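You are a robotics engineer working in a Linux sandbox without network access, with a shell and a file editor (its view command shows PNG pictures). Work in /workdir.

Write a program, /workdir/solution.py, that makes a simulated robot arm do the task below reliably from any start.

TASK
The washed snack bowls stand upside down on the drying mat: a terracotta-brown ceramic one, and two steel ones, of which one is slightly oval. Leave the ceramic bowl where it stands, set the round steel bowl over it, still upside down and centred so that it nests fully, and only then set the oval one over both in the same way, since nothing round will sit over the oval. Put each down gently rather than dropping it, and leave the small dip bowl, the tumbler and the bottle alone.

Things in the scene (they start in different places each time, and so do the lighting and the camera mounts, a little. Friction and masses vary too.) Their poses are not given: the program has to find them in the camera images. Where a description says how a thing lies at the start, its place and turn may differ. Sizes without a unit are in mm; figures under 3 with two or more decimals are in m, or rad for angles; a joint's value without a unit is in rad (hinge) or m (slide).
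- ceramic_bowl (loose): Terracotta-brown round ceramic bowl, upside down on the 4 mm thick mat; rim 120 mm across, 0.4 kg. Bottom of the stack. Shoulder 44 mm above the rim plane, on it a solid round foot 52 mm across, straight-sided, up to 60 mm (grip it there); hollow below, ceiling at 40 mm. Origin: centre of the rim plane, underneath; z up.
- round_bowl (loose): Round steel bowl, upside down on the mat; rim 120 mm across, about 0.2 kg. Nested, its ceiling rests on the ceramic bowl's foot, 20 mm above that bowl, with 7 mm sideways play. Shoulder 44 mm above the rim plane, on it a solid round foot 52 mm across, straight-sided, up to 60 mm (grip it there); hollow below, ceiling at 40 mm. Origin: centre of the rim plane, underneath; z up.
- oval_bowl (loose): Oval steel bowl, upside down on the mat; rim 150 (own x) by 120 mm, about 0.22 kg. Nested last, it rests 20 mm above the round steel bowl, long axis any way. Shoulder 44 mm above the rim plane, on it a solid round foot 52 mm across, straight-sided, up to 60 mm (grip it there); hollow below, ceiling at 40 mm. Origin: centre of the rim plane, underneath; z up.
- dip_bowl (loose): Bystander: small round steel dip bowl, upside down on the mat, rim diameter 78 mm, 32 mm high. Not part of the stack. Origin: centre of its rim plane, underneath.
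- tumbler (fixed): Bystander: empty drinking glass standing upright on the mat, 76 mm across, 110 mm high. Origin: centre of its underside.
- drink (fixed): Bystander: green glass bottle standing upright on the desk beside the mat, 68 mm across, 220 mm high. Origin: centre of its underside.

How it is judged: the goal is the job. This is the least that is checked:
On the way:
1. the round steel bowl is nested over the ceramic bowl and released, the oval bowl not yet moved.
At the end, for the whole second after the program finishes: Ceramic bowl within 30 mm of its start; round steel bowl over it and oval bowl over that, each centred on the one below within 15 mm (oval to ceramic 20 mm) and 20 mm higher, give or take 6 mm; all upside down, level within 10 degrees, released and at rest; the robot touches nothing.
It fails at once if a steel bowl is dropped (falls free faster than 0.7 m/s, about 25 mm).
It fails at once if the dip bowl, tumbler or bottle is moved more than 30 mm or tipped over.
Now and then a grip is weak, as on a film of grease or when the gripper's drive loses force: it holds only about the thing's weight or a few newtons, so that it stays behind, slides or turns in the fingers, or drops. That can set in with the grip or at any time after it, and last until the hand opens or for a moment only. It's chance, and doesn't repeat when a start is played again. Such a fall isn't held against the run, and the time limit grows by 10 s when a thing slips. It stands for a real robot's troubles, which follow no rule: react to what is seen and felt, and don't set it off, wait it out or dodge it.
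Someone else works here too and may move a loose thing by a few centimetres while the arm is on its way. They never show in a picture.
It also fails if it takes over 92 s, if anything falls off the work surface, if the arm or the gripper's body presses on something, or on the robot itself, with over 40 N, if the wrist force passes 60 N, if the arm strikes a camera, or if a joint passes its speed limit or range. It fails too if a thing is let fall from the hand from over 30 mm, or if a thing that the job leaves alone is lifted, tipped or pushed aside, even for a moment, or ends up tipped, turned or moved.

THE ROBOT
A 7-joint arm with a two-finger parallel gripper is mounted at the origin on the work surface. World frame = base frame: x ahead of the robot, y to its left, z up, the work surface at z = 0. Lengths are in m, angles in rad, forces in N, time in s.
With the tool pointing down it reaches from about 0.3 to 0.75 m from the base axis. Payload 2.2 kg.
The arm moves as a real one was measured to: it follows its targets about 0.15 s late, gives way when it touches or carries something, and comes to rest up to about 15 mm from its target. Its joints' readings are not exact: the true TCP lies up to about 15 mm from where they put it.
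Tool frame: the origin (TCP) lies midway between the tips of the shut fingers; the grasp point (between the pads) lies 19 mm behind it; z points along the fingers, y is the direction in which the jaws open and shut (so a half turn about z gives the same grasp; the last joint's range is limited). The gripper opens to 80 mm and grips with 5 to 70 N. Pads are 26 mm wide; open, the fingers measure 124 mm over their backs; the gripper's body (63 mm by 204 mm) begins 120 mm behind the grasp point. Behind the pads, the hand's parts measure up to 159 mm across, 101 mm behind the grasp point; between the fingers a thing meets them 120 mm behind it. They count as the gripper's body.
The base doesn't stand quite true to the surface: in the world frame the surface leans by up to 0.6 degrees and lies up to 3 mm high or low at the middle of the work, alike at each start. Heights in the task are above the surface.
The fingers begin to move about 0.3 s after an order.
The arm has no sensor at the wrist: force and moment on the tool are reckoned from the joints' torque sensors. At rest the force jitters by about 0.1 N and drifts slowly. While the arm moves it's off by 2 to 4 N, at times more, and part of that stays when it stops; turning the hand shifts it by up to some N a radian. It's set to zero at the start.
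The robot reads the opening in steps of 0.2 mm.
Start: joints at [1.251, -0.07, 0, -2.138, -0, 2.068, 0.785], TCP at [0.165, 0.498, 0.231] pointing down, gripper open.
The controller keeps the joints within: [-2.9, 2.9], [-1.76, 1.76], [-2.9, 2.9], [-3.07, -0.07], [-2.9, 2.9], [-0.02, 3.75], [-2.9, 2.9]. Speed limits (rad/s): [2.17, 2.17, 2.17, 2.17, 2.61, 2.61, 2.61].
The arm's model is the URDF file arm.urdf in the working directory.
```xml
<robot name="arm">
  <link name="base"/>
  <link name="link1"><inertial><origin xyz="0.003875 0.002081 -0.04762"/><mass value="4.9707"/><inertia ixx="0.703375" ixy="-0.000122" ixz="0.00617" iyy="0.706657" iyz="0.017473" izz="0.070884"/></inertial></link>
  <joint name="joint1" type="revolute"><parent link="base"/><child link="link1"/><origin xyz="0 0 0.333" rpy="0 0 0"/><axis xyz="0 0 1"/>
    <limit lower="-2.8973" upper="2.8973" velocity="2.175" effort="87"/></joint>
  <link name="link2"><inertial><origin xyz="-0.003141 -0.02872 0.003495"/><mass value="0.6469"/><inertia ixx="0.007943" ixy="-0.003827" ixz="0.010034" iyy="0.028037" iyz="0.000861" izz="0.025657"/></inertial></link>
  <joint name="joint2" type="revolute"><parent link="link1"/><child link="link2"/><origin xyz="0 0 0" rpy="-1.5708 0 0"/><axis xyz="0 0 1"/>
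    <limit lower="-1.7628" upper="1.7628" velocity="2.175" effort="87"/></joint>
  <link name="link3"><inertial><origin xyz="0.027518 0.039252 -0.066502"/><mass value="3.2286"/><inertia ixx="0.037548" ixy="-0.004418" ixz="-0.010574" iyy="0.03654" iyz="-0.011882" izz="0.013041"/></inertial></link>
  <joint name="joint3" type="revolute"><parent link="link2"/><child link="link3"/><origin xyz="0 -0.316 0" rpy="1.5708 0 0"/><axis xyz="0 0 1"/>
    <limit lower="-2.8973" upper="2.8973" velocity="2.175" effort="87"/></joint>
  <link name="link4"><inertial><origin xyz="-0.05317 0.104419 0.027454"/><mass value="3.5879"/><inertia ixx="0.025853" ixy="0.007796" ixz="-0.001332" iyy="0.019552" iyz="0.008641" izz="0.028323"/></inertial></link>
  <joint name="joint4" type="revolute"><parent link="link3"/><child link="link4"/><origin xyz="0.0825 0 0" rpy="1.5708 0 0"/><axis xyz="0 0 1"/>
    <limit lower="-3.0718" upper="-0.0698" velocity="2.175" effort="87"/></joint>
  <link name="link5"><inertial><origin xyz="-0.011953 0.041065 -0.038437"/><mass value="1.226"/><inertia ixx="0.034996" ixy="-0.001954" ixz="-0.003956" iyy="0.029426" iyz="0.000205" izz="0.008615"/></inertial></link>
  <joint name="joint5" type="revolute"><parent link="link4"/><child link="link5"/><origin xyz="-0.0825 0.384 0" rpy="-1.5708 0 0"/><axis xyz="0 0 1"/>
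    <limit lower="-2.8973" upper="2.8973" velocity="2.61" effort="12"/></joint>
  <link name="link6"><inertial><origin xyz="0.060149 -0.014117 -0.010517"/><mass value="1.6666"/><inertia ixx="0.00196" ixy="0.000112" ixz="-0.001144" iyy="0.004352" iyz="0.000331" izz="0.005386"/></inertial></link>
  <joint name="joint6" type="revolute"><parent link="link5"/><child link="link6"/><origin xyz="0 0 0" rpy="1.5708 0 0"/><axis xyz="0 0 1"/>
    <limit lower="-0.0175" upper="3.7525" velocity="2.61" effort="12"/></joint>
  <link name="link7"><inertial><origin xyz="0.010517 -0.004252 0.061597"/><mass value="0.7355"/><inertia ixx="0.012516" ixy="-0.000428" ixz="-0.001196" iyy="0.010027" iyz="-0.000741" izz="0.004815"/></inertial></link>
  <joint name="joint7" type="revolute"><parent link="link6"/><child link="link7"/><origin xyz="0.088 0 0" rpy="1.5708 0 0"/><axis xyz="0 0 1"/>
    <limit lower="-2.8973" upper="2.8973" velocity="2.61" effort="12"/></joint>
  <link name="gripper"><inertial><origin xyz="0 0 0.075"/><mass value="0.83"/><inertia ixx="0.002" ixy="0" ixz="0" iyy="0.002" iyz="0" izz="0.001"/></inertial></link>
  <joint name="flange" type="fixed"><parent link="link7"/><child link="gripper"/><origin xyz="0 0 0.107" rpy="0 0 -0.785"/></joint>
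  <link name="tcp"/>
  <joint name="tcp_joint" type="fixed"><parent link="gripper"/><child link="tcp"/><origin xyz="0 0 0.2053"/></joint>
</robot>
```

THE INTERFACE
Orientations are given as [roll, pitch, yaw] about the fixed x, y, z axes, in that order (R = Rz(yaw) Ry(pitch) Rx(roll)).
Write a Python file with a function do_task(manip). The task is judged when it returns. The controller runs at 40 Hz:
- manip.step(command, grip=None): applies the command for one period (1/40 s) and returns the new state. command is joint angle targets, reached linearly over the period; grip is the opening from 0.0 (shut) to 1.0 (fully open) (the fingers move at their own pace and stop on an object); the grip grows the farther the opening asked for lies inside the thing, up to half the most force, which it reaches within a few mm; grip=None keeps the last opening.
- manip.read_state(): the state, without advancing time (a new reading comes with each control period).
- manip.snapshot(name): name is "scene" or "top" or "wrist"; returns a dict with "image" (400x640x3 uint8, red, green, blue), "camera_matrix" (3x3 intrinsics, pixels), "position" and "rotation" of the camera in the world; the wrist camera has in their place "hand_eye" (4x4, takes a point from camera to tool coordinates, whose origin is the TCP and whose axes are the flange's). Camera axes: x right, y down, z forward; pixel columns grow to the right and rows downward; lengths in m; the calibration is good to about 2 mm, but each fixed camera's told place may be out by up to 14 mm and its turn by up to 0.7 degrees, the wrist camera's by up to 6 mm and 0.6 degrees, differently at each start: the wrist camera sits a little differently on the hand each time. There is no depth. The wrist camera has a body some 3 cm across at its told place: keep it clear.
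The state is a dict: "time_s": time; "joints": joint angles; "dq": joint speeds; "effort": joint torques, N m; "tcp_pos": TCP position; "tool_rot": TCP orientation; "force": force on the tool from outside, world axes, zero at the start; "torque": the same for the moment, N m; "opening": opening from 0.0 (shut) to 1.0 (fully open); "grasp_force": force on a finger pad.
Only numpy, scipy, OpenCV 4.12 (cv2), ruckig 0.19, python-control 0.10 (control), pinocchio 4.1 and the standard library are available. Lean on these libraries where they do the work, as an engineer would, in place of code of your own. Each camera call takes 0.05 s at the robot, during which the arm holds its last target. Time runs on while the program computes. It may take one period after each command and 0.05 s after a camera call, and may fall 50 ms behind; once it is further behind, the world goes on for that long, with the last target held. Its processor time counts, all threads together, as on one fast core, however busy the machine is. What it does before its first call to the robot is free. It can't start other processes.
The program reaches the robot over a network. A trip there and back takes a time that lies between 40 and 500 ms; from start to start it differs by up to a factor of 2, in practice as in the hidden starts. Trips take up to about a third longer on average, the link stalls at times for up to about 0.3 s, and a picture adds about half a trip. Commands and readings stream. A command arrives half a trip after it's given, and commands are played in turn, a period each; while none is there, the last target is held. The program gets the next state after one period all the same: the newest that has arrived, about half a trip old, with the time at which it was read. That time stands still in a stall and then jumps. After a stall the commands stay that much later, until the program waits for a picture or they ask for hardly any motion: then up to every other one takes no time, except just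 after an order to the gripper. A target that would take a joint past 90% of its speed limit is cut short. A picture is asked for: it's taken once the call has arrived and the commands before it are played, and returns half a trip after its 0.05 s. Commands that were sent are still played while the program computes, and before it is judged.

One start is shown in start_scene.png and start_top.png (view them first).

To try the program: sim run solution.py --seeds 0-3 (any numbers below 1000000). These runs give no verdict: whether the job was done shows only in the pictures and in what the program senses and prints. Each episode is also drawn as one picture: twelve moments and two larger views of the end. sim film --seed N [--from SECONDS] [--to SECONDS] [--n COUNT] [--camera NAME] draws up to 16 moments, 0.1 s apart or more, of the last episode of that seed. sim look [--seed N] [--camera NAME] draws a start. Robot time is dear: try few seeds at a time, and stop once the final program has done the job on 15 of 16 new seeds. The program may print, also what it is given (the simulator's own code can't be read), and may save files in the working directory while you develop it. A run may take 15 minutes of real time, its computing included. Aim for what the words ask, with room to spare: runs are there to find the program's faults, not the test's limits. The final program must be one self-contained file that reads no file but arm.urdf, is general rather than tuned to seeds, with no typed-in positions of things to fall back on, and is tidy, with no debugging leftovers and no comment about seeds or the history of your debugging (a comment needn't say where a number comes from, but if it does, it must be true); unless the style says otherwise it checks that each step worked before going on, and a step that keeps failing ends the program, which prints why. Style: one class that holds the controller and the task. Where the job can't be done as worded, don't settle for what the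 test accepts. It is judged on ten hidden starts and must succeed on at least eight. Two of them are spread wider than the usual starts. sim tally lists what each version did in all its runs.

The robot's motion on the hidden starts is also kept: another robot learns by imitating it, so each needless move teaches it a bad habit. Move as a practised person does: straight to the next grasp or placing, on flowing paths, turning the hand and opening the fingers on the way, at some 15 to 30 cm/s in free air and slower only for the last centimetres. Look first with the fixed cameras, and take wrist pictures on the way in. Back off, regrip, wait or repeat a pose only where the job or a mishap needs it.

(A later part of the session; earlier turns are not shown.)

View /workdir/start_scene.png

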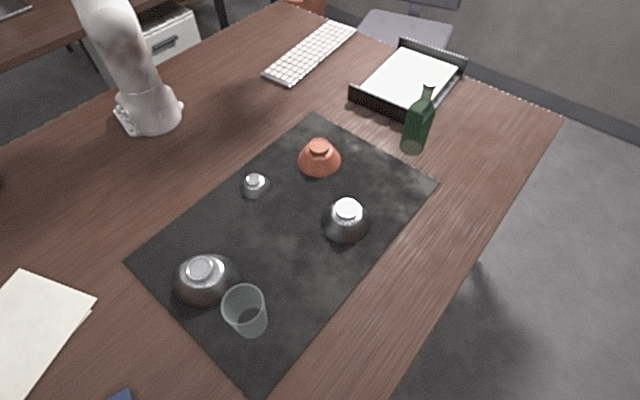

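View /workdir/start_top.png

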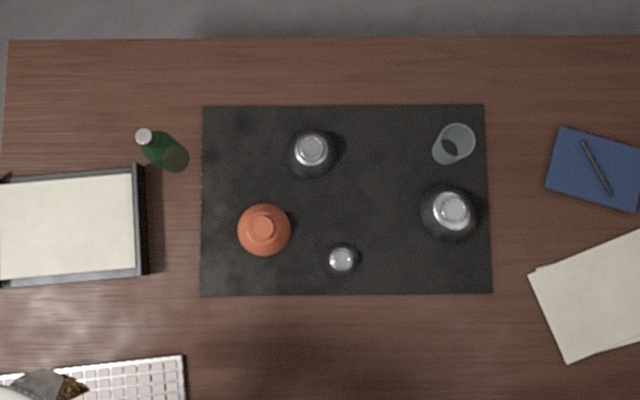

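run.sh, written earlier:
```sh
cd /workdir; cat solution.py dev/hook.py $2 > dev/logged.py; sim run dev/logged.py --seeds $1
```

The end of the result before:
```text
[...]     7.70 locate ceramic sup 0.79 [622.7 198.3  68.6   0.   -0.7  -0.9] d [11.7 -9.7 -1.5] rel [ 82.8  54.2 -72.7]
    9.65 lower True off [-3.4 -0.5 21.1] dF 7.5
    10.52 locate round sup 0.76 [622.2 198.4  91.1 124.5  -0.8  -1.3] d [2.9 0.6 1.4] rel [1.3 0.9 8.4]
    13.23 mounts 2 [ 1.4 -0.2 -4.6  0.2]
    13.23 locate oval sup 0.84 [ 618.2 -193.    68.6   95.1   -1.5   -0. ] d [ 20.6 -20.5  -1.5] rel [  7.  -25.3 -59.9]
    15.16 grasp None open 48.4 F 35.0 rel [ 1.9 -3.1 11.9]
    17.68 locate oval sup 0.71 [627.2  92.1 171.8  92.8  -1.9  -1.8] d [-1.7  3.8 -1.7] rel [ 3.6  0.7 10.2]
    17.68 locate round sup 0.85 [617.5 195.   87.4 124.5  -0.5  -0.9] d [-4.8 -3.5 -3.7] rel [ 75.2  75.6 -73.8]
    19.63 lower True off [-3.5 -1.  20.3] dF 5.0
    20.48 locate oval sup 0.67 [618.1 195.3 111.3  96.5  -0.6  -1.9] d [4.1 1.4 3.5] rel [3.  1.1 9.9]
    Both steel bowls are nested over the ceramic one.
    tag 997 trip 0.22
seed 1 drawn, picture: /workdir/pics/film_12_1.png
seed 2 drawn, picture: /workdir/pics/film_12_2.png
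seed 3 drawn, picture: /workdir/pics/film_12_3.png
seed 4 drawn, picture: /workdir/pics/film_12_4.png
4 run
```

```bash
cd /workdir; python3 dev/show.py 997; cat > dev/zoom.py <<'E'
import pickle,sys,numpy as np,matplotlib.pyplot as plt
f,A=plt.subplots(len(sys.argv)-1,4,figsize=(20,4.5*(len(sys.argv)-1)),squeeze=False)
for a,tag in zip(A,sys.argv[1:]):
    log,pics,loc=pickle.load(open(f'data/r{tag}.pkl','rb'));g=lambda k:np.array([l[3][k] for l in log]);X=np.array([l[1] for l in log]);t=g('time_s');T=np.array([l[4] for l in log])
    for b,k in zip(a,(1,2,4,5)):
        i=pics[k]['i'];j=i+70 if k in(1,4) else pics[k+1]['i']+5;c=X[i+50 if k in(1,4) else j-6,:3]
        for d,col in enumerate('rgb'):b.plot(t[i:j],(g('tcp_pos')[i:j,d]-c[d])*1e3,col);b.plot(t[i:j],(X[i:j,d]-c[d])*1e3,col+':');b.plot(t[i:j],T[i:j,d]*1e3,col+'--',lw=.7)
        b.plot(t[i:j],g('force')[i:j,2],'k');b.plot(t[i:j],g('grasp_force')[i:j]/4,'m');b.set_ylim(-12,20);b.grid()
plt.tight_layout();plt.savefig('pics/c.png')
E
python3 dev/zoom.py 997 500 769
```

View /workdir/pics/c.png

View /workdir/pics/a.png

View /workdir/pics/b.png

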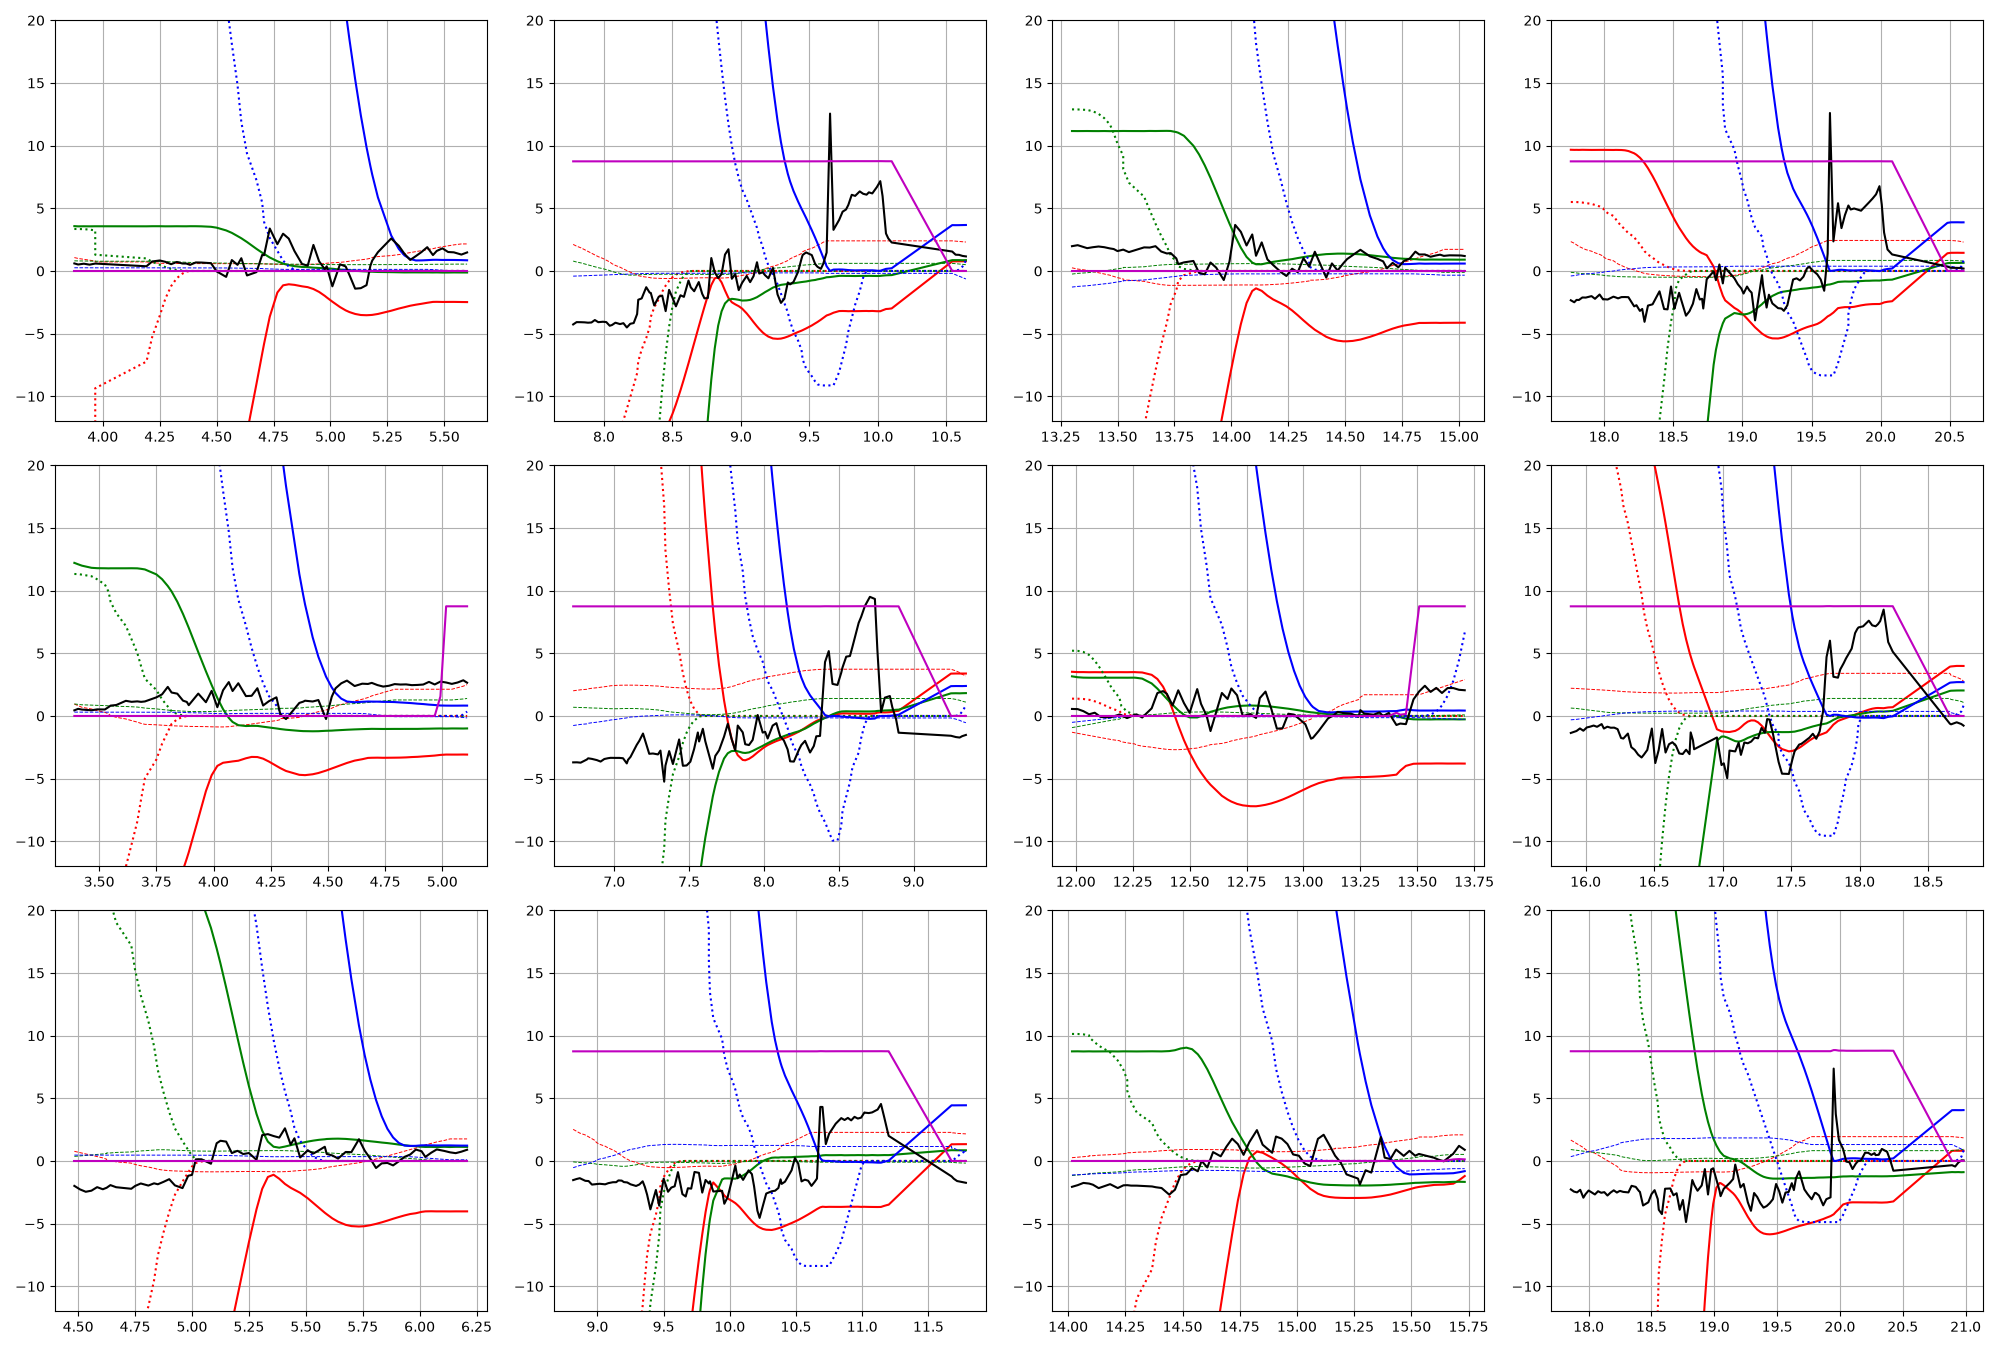

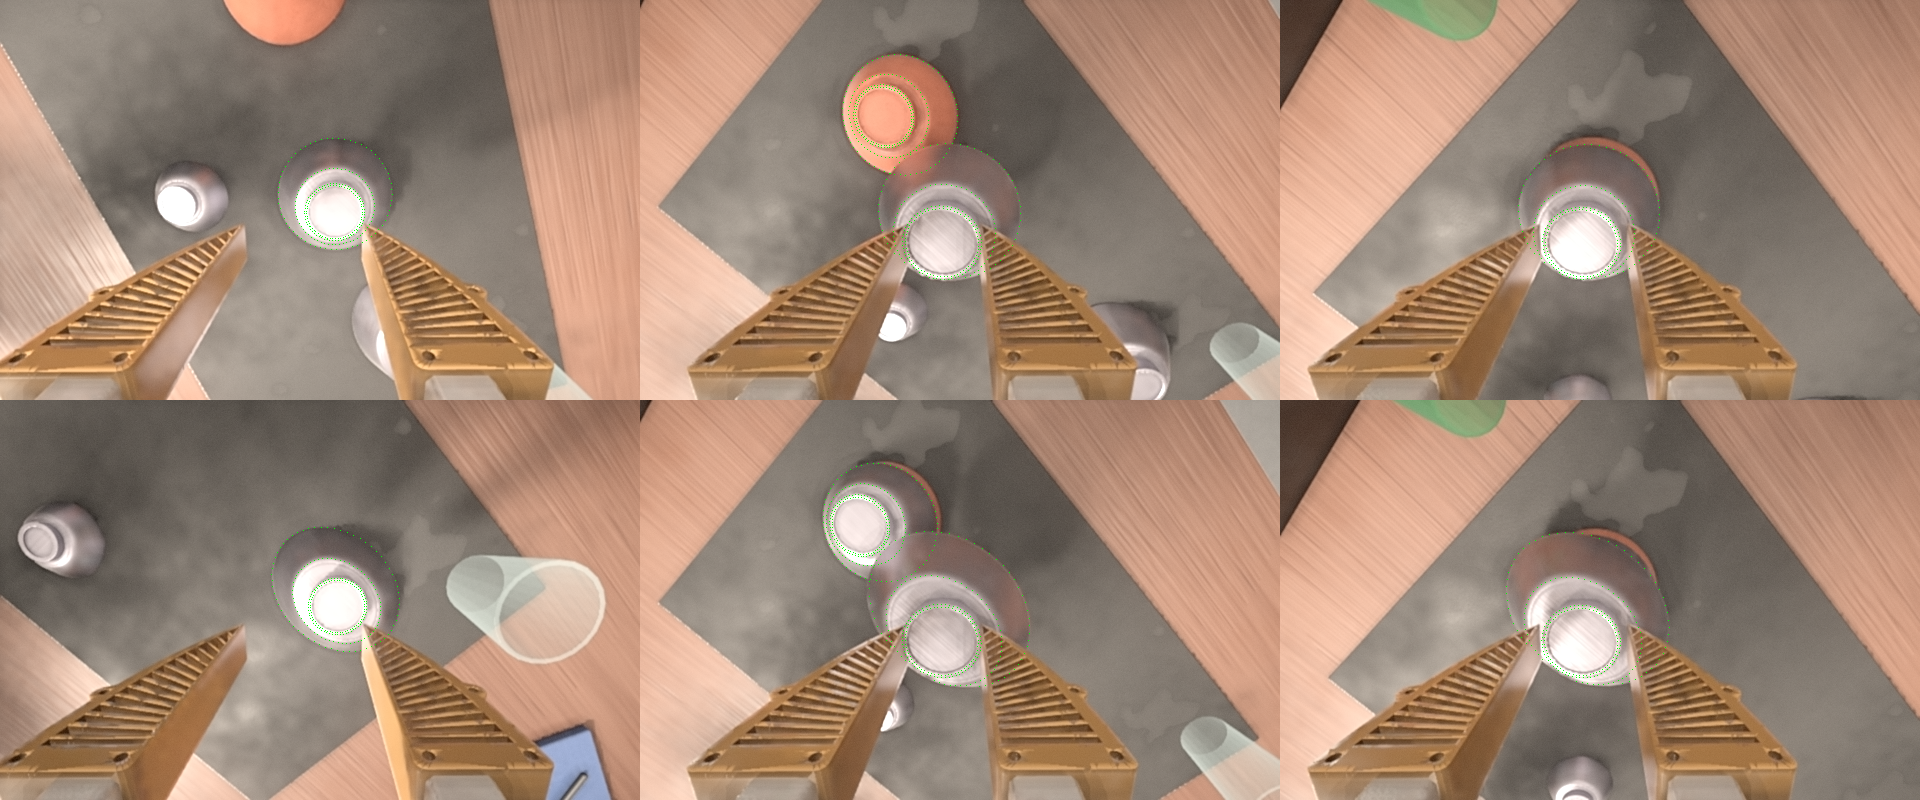

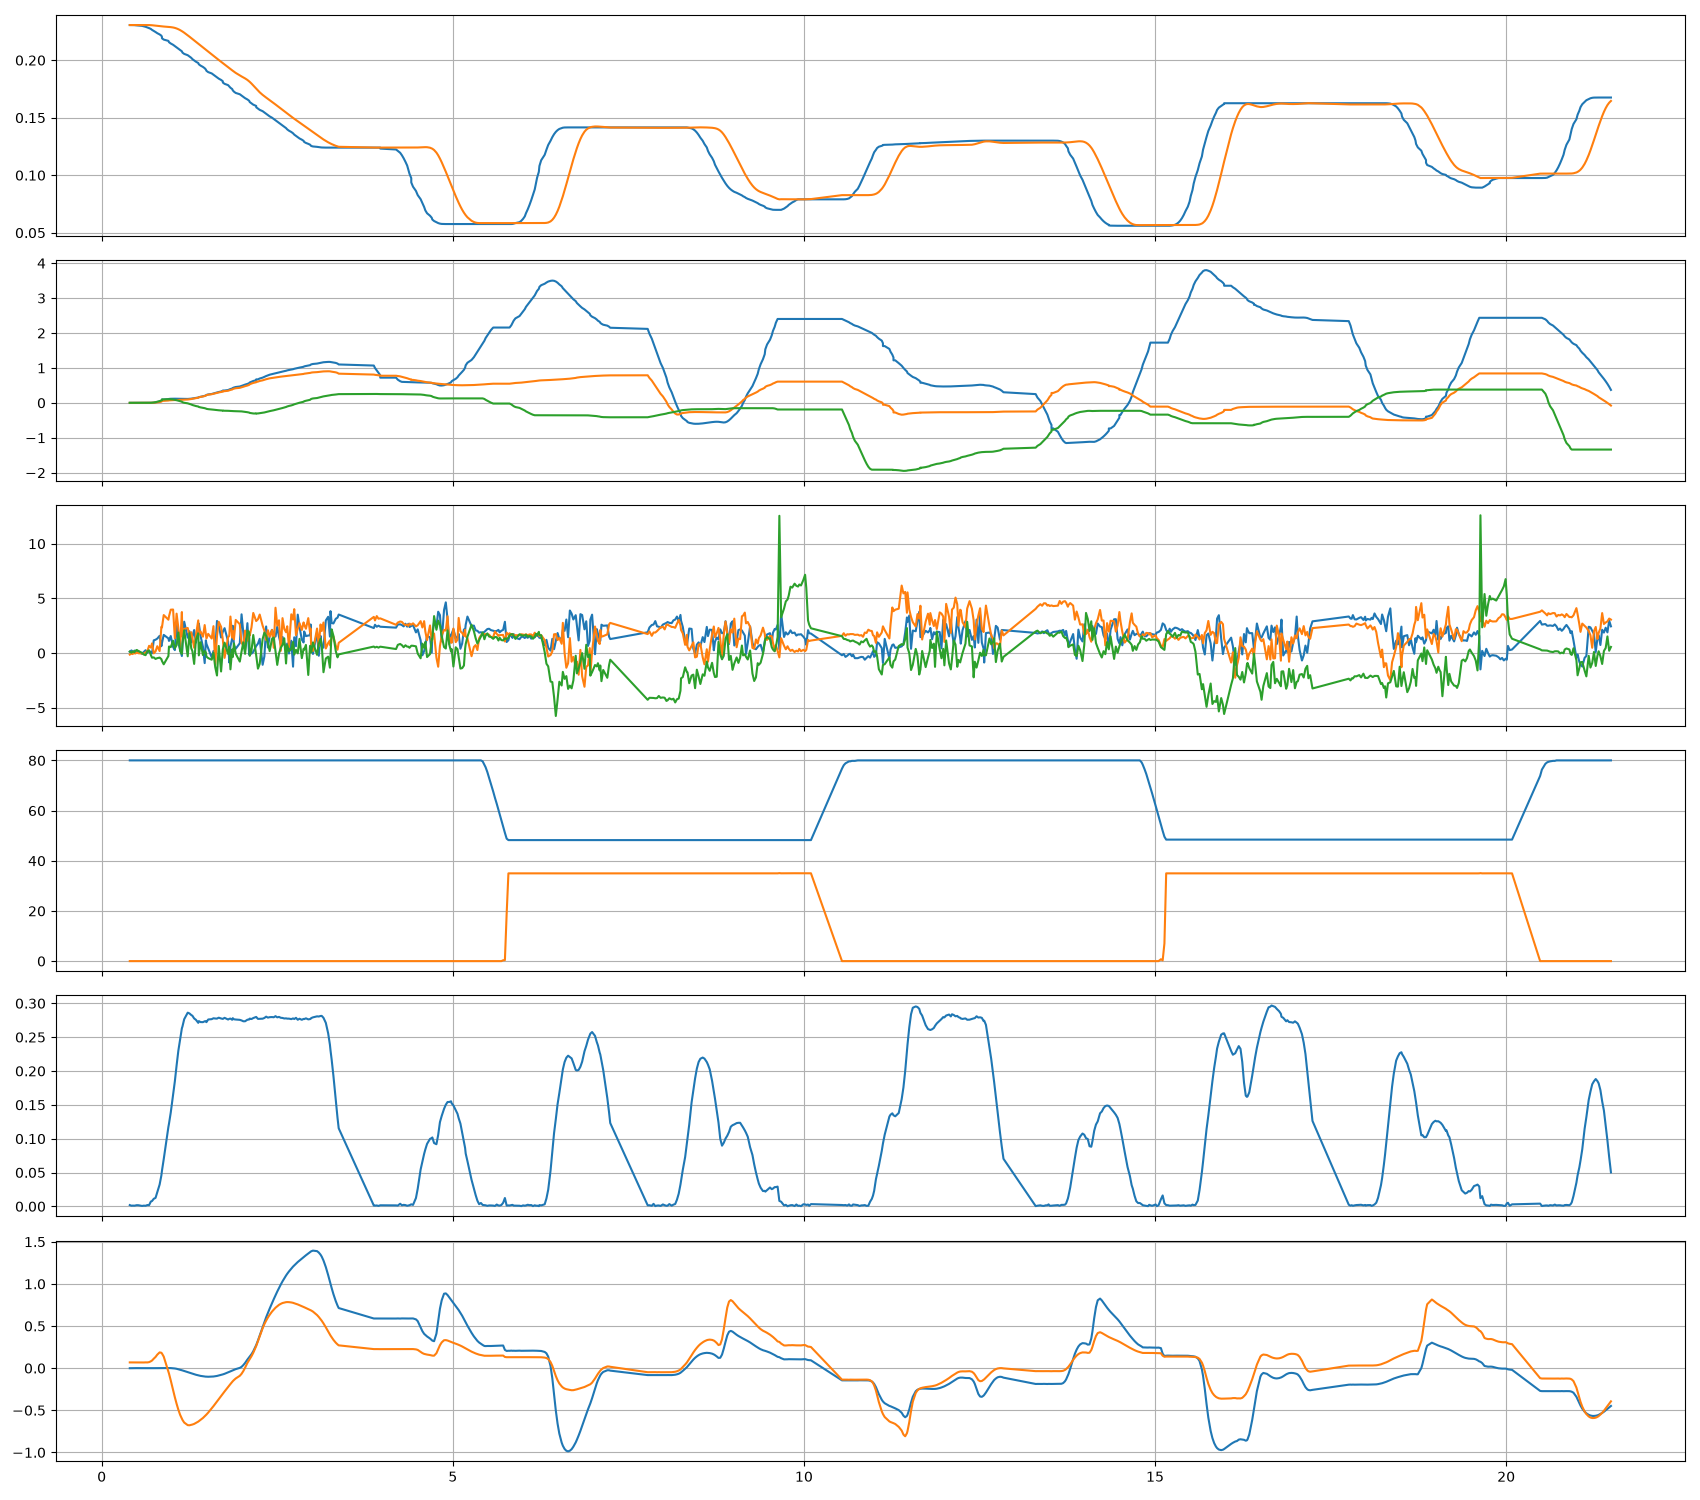

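```bash
cd /workdir; python3 - <<'E'
s=open('dev/id4.py').read()
s=s.replace("    J=np.array([pin.comp","""    elif 'ex1' not in f:
        for k in(3,6):w&=abs(T-t[pics[k]['i']]-0.0)>1.05
        for e in T[1:][np.diff(held*1)>0]:w&=abs(T-e-.3)>.45
    J=np.array([pin.comp""")
s=s.replace("S=[load('data/ex1.pkl'),load('data/r303.pkl')]","import sys;S=[load(f'data/{t}.pkl') for t in sys.argv[2:]]").replace(";np.save('data/arm.npy',r.x)","").replace("def res(P)","x0[7]=float(sys.argv[1])\ndef res(P)").replace("linewidth=170","linewidth=260").replace("/.25)","/.5)")
open('dev/id5.py','w').write(s)
E
export OPENBLAS_NUM_THREADS=1; for a in "13 r769" "9 r500" "13 r074" "13 r997"; do python3 dev/id5.py $a & done; wait
```

```text
[806.56  25.38  42.49   5.81   0.21   2.31   0.07  12.58   0.87   1.57   0.     0.65   0.74   0.69   0.53   1.52  38.65  15.46  48.49  25.59  34.66  13.69   9.79   5.15   5.4    5.26   5.34   2.8    1.49   1.51] 0.9515423090331768
[720.36  19.13  40.12   1.82   0.2    1.83   0.01  13.44   0.53   1.42   0.61   0.54   0.8    0.63   0.4    1.7    8.58  20.03  55.94  20.95  35.    17.08  10.26   2.99   4.8    5.12   5.05   3.     1.82   1.52] 0.2879085843132251
[758.93  24.02  38.29   2.01   0.19   2.03   0.04   9.53   0.83   1.55   0.68   0.52   0.83   0.81   0.53   1.78  34.89  21.91  24.71  21.65  34.43  20.76  10.1    4.71   5.22   4.84   5.51   3.     2.33   1.31] 0.9008841591284955
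[730.56  22.81  37.14   2.24   0.21   2.2    0.03  13.4    0.59   1.47   0.68   0.6    0.79   0.67   0.51   1.49   8.99  18.12  50.12  21.53  34.2   13.97   8.02   2.83   4.93   5.05   5.02   3.01   1.25   0.78] 0.23814650945039162
```

```bash
cd /workdir; PYTHONPATH=dev python3 - <<'E'
from p import patch
patch([
(("TOOL_STIFFNESS =","MOVING_JOINTS ="),'''TOOL_STIFFNESS = np.diag([740., 740, 740, 21, 21, 21])
TOOL_DAMPING = np.diag([38., 38, 38, 2, 2, 2])
JOINT_STIFFNESS = np.diag([15., 19, 50, 21.5, 35, 16, 10])
JOINT_DAMPING = np.diag([3., 4.9, 5, 5, 3, 1.5, 1.2])
FRICTION = np.array([0.55, 1.42, 0, 0.55, 0.7, 0.62, 0.42])
HAND_LOAD, BOWL_LOAD = 1.6, 2.1
'''),
("        self.sliding = np.clip(self.sliding + speeds","        if free:\n            self.sliding = np.clip(self.sliding + speeds"),
("def step(self, pose, trim)","def step(self, pose, free)"),("self.step(pose, trim)","self.step(pose, free)"),("stop, trim)","stop, free)"),("        if trim:","        if free:"),
('False if `stop` cut that short.','False if `stop` cut that short. Not `free`: in contact.'),
])
s=open('solution.py').read().replace('trim=True','free=True').replace('trim=False','free=False');open('solution.py','w').write(s)
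E
sh dev/run.sh 5-8 | tee data/last.txt; python3 dev/zoom.py $(grep -o 'tag ...' data/last.txt | cut -c5-)
```

View /workdir/pics/c.png

```text
seed 5: ran (23.23 s, 0.19 s of it while the program computed)
  peaks (forces smoothed over 0.04 s; joint_speed as a share of its limit): {'wrist_N': 7.47, 'joint_speed': 0.52}
  printed:
    3.45 mounts 1 [ 4.7 -1.6 -2.8 -0.4]
    3.45 locate round sup 0.80 [ 561.3  101.4   68.5 -162.5   -0.6   -1.1] d [12.9 -7.3  4.5] rel [ 27.7   4.7 -53.9]
    5.32 grasp None open 48.4 F 35.0 rel [-0.1  1.2 12.1]
    7.72 locate round sup 0.88 [ 454.6 -128.2  153.1 -162.5   -1.2   -1.3] d [-2.5  0.8  0.6] rel [-2.5  0.2 12.6]
    7.72 locate ceramic sup 0.77 [ 428.3 -251.2   71.2    0.    -1.7   -0.2] d [ 15.3 -18.2   2.6] rel [  58.4 -110.   -69.3]
    9.78 lower True off [-0.9  1.8 17.2] dF 8.1
    10.73 locate round sup 0.89 [ 427.9 -249.7   87.3 -162.5   -2.    -0. ] d [ 0.4 -0.2 -1.1] rel [-3.1  0.8 13.3]
    13.36 mounts 2 [ 5.1 -2.3 -1.1 -0.2]
    13.36 locate oval sup 0.82 [703.9 -59.7  68.6 136.2  -1.   -1. ] d [15.  -9.8  0.1] rel [ 24.3   8.8 -60.3]
    15.38 grasp None open 48.4 F 35.0 rel [-1.4  3.6 11.9]
    17.68 locate oval sup 0.83 [ 516.9 -182.3  169.6  135.3   -1.6   -1.1] d [-3.9 -0.9 -0.2] rel [-1.5 -0.4 11.7]
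    17.68 locate round sup 0.88 [ 431.2 -254.9   89.7 -162.5   -1.6    0. ] d [ 3.3 -5.3  2.4] rel [  46.1 -102.1  -68.2]
    19.73 lower True off [ 1.   1.7 17.6] dF 6.6
    20.66 locate oval sup 0.85 [ 432.7 -253.7  105.8  134.3   -1.8   -0.7] d [ 0.5 -0.5 -1.5] rel [-2.3  0.1 12.2]
    Both steel bowls are nested over the ceramic one.
    tag 904 trip 0.23
seed 6: ran (22.44 s, 0.33 s of it while the program computed)
  peaks (forces smoothed over 0.04 s; joint_speed as a share of its limit): {'wrist_N': 6.04, 'joint_speed': 0.31}
  printed:
    3.03 mounts 1 [ 0.6 -2.4  5.3  0.4]
    3.03 locate round sup 0.85 [443.8 172.4  67.9  99.3  -0.   -0.8] d [17.8  3.   3.9] rel [ 28.4   8.4 -53.2]
    4.83 grasp None open 48.4 F 35.3 rel [-0.5  1.3 12.1]
    7.24 locate round sup 0.86 [ 466.3 -115.5  150.1   99.3    0.5   -1.2] d [-2.5 -0.5 -0.3] rel [-2.7  0.  11.8]
    7.24 locate ceramic sup 0.70 [ 488.  -229.5   69.7    0.    -1.3   -0.2] d [15.  -2.5  1.7] rel [  54.6 -101.1  -68.2]
    9.28 lower True off [-4.5  1.7 17.6] dF 4.6
    10.03 locate round sup 0.88 [ 485.2 -228.2   87.1   99.3   -1.    -0.8] d [ 1.7 -0.4 -0.2] rel [-3.   0.6 11.6]
    12.75 mounts 2 [ 0.2 -2.4  5.   0.2]
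    12.75 locate oval sup 0.89 [633.9 101.5  69.3  86.7  -0.5  -0.9] d [15.7 -1.3  1.4] rel [ 22.1   6.2 -58.9]
    14.53 grasp None open 48.8 F 21.2 rel [ 0.4  3.6 12.2]
    16.99 locate oval sup 0.69 [ 528.6 -123.6  169.    85.7   -0.4   -2. ] d [-3.7 -2.2 -1.1] rel [-0.9 -0.5 11. ]
    16.99 locate round sup 0.81 [ 489.8 -231.6   89.6   99.3   -1.    -0.4] d [ 4.6 -3.4  2.6] rel [  40.9 -107.4  -68.4]
    19.00 lower True off [ 0.7  1.5 17.1] dF 5.8
    19.81 locate oval sup 0.74 [ 490.8 -231.1  107.    85.7   -0.8   -0.9] d [ 0.2 -1.   0.3] rel [-1.   0.  12.2]
    Both steel bowls are nested over the ceramic one.
    tag 229 trip 0.12
seed 7: ran (20.96 s, 0.35 s of it while the program computed)
  peaks (forces smoothed over 0.04 s; joint_speed as a share of its limit): {'wrist_N': 7.51, 'joint_speed': 0.45}
  printed:
    3.99 mounts 1 [ 0.1  0.7  1.7 -0. ]
    3.99 locate round sup 0.86 [645.2 -40.9  69.7 112.5  -1.4  -1.2] d [  1.9 -12.9   5.7] rel [  4.9  11.8 -54.5]
    5.54 grasp None open 48.3 F 35.0 rel [-3.1 -1.4 12.1]
    7.03 locate round sup 0.76 [605.1 -64.8 151.9 112.4  -1.   -1.4] d [-2.8  0.3 -1.6] rel [-0.5 -0.3 10.5]
    7.03 locate ceramic sup 0.73 [ 515.  -136.1   69.    -0.    -1.6   -1. ] d [  3.  -11.1  -0.8] rel [ 42.4 106.3 -72.5]
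    8.94 lower True off [ 0.4  1.  18.4] dF 5.5
    9.69 locate round sup 0.74 [ 515.4 -135.9   86.2  112.4   -1.6   -0.9] d [ 0.1 -0.8 -1.1] rel [-0.3 -0.3 12.3]
    12.12 mounts 2 [-0.4  1.3  0.6  0.2]
    12.12 locate oval sup 0.77 [ 464.1  110.8   69.7 -149.5   -0.2   -1.5] d [ 4.9 -1.3 -0. ] rel [  8.6   1.5 -62.5]
    13.71 grasp None open 48.6 F 35.2 rel [-1.4 -0.5 15. ]
    15.79 locate oval sup 0.68 [581.1 -42.9 172.7 177.6  -1.1  -0.7] d [-1.3  0.3 -1. ] rel [-0.1 -0.3 14. ]
    15.79 locate round sup 0.89 [ 520.5 -140.4   89.9  112.4   -1.9   -1.2] d [ 5.1 -4.5  3.7] rel [ 25.7 111.1 -69.2]
    17.73 lower True off [-3.2 -0.8 18.2] dF 4.2
    18.48 locate oval sup 0.69 [ 519.4 -142.   108.6  176.8   -0.6   -0.7] d [ 2.1 -0.8  0.6] rel [-0.3  0.2 15.5]
    Both steel bowls are nested over the ceramic one.
    tag 569 trip 0.14
seed 8: ran (22.54 s, 0.32 s of it while the program computed)
  peaks (forces smoothed over 0.04 s; joint_speed as a share of its limit): {'wrist_N': 8.99, 'joint_speed': 0.42}; upsets: ['round_bowl was moved 16 mm at 3.2 s']
  printed:
    4.19 mounts 1 [-0.5  1.8  1.5 -0.4]
    4.19 locate round sup 0.81 [ 440.8 -177.3   67.1  133.1   -1.4   -0.3] d [19.8 16.   3.1] rel [ 29.8 -14.7 -55.4]
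    6.03 grasp None open 48.8 F 22.2 rel [-1.7 -0.5 11.8]
    8.35 locate round sup 0.72 [431.4 103.9 148.6 133.2  -1.2  -1.1] d [0.8 3.1 0.8] rel [ 1.4 -0.3 12.5]
    8.35 locate ceramic sup 0.81 [432.3 224.1  67.9   0.   -0.2  -1.4] d [10.3 10.1  0.8] rel [115.4  37.2 -68.5]
    10.34 lower True off [-1.7 -1.  20.9] dF 4.9
    11.02 locate round sup 0.75 [430.9 223.3  88.5 133.2  -0.8  -1. ] d [ 0.3  0.2 -0.3] rel [ 1.8 -0.6 13.5]
    13.54 mounts 2 [-1.2  1.8  1.  -0.2]
    13.54 locate oval sup 0.84 [ 649.5  -18.4   68.2 -175.6   -1.6   -0.8] d [13.1  3.   1.1] rel [ 18.1  -7.8 -59.8]
    15.19 grasp None open 48.8 F 22.5 rel [-1.2 -4.2 11.9]
    17.30 locate oval sup 0.69 [ 504.4  140.6  172.7 -175.9   -1.    -1.4] d [-2.6  4.8  0.8] rel [ 2.5 -0.2 12.7]
    17.30 locate round sup 0.76 [431.4 217.3  88.2 133.2  -0.5  -1.8] d [ 0.5 -5.9 -0.2] rel [ 51.9  93.7 -71.5]
    19.23 lower True off [ 1.3 -0.7 20.7] dF 5.4
    20.07 locate oval sup 0.65 [ 433.9  218.4  109.4 -175.8   -0.7   -1.2] d [1.2 1.7 0.5] rel [ 3.4 -1.  15.5]
    Both steel bowls are nested over the ceramic one.
    tag 074 trip 0.14
seed 5 drawn, picture: /workdir/pics/film_16_5.png
seed 6 drawn, picture: /workdir/pics/film_16_6.png
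seed 7 drawn, picture: /workdir/pics/film_16_7.png
seed 8 drawn, picture: /workdir/pics/film_16_8.png
4 run
```

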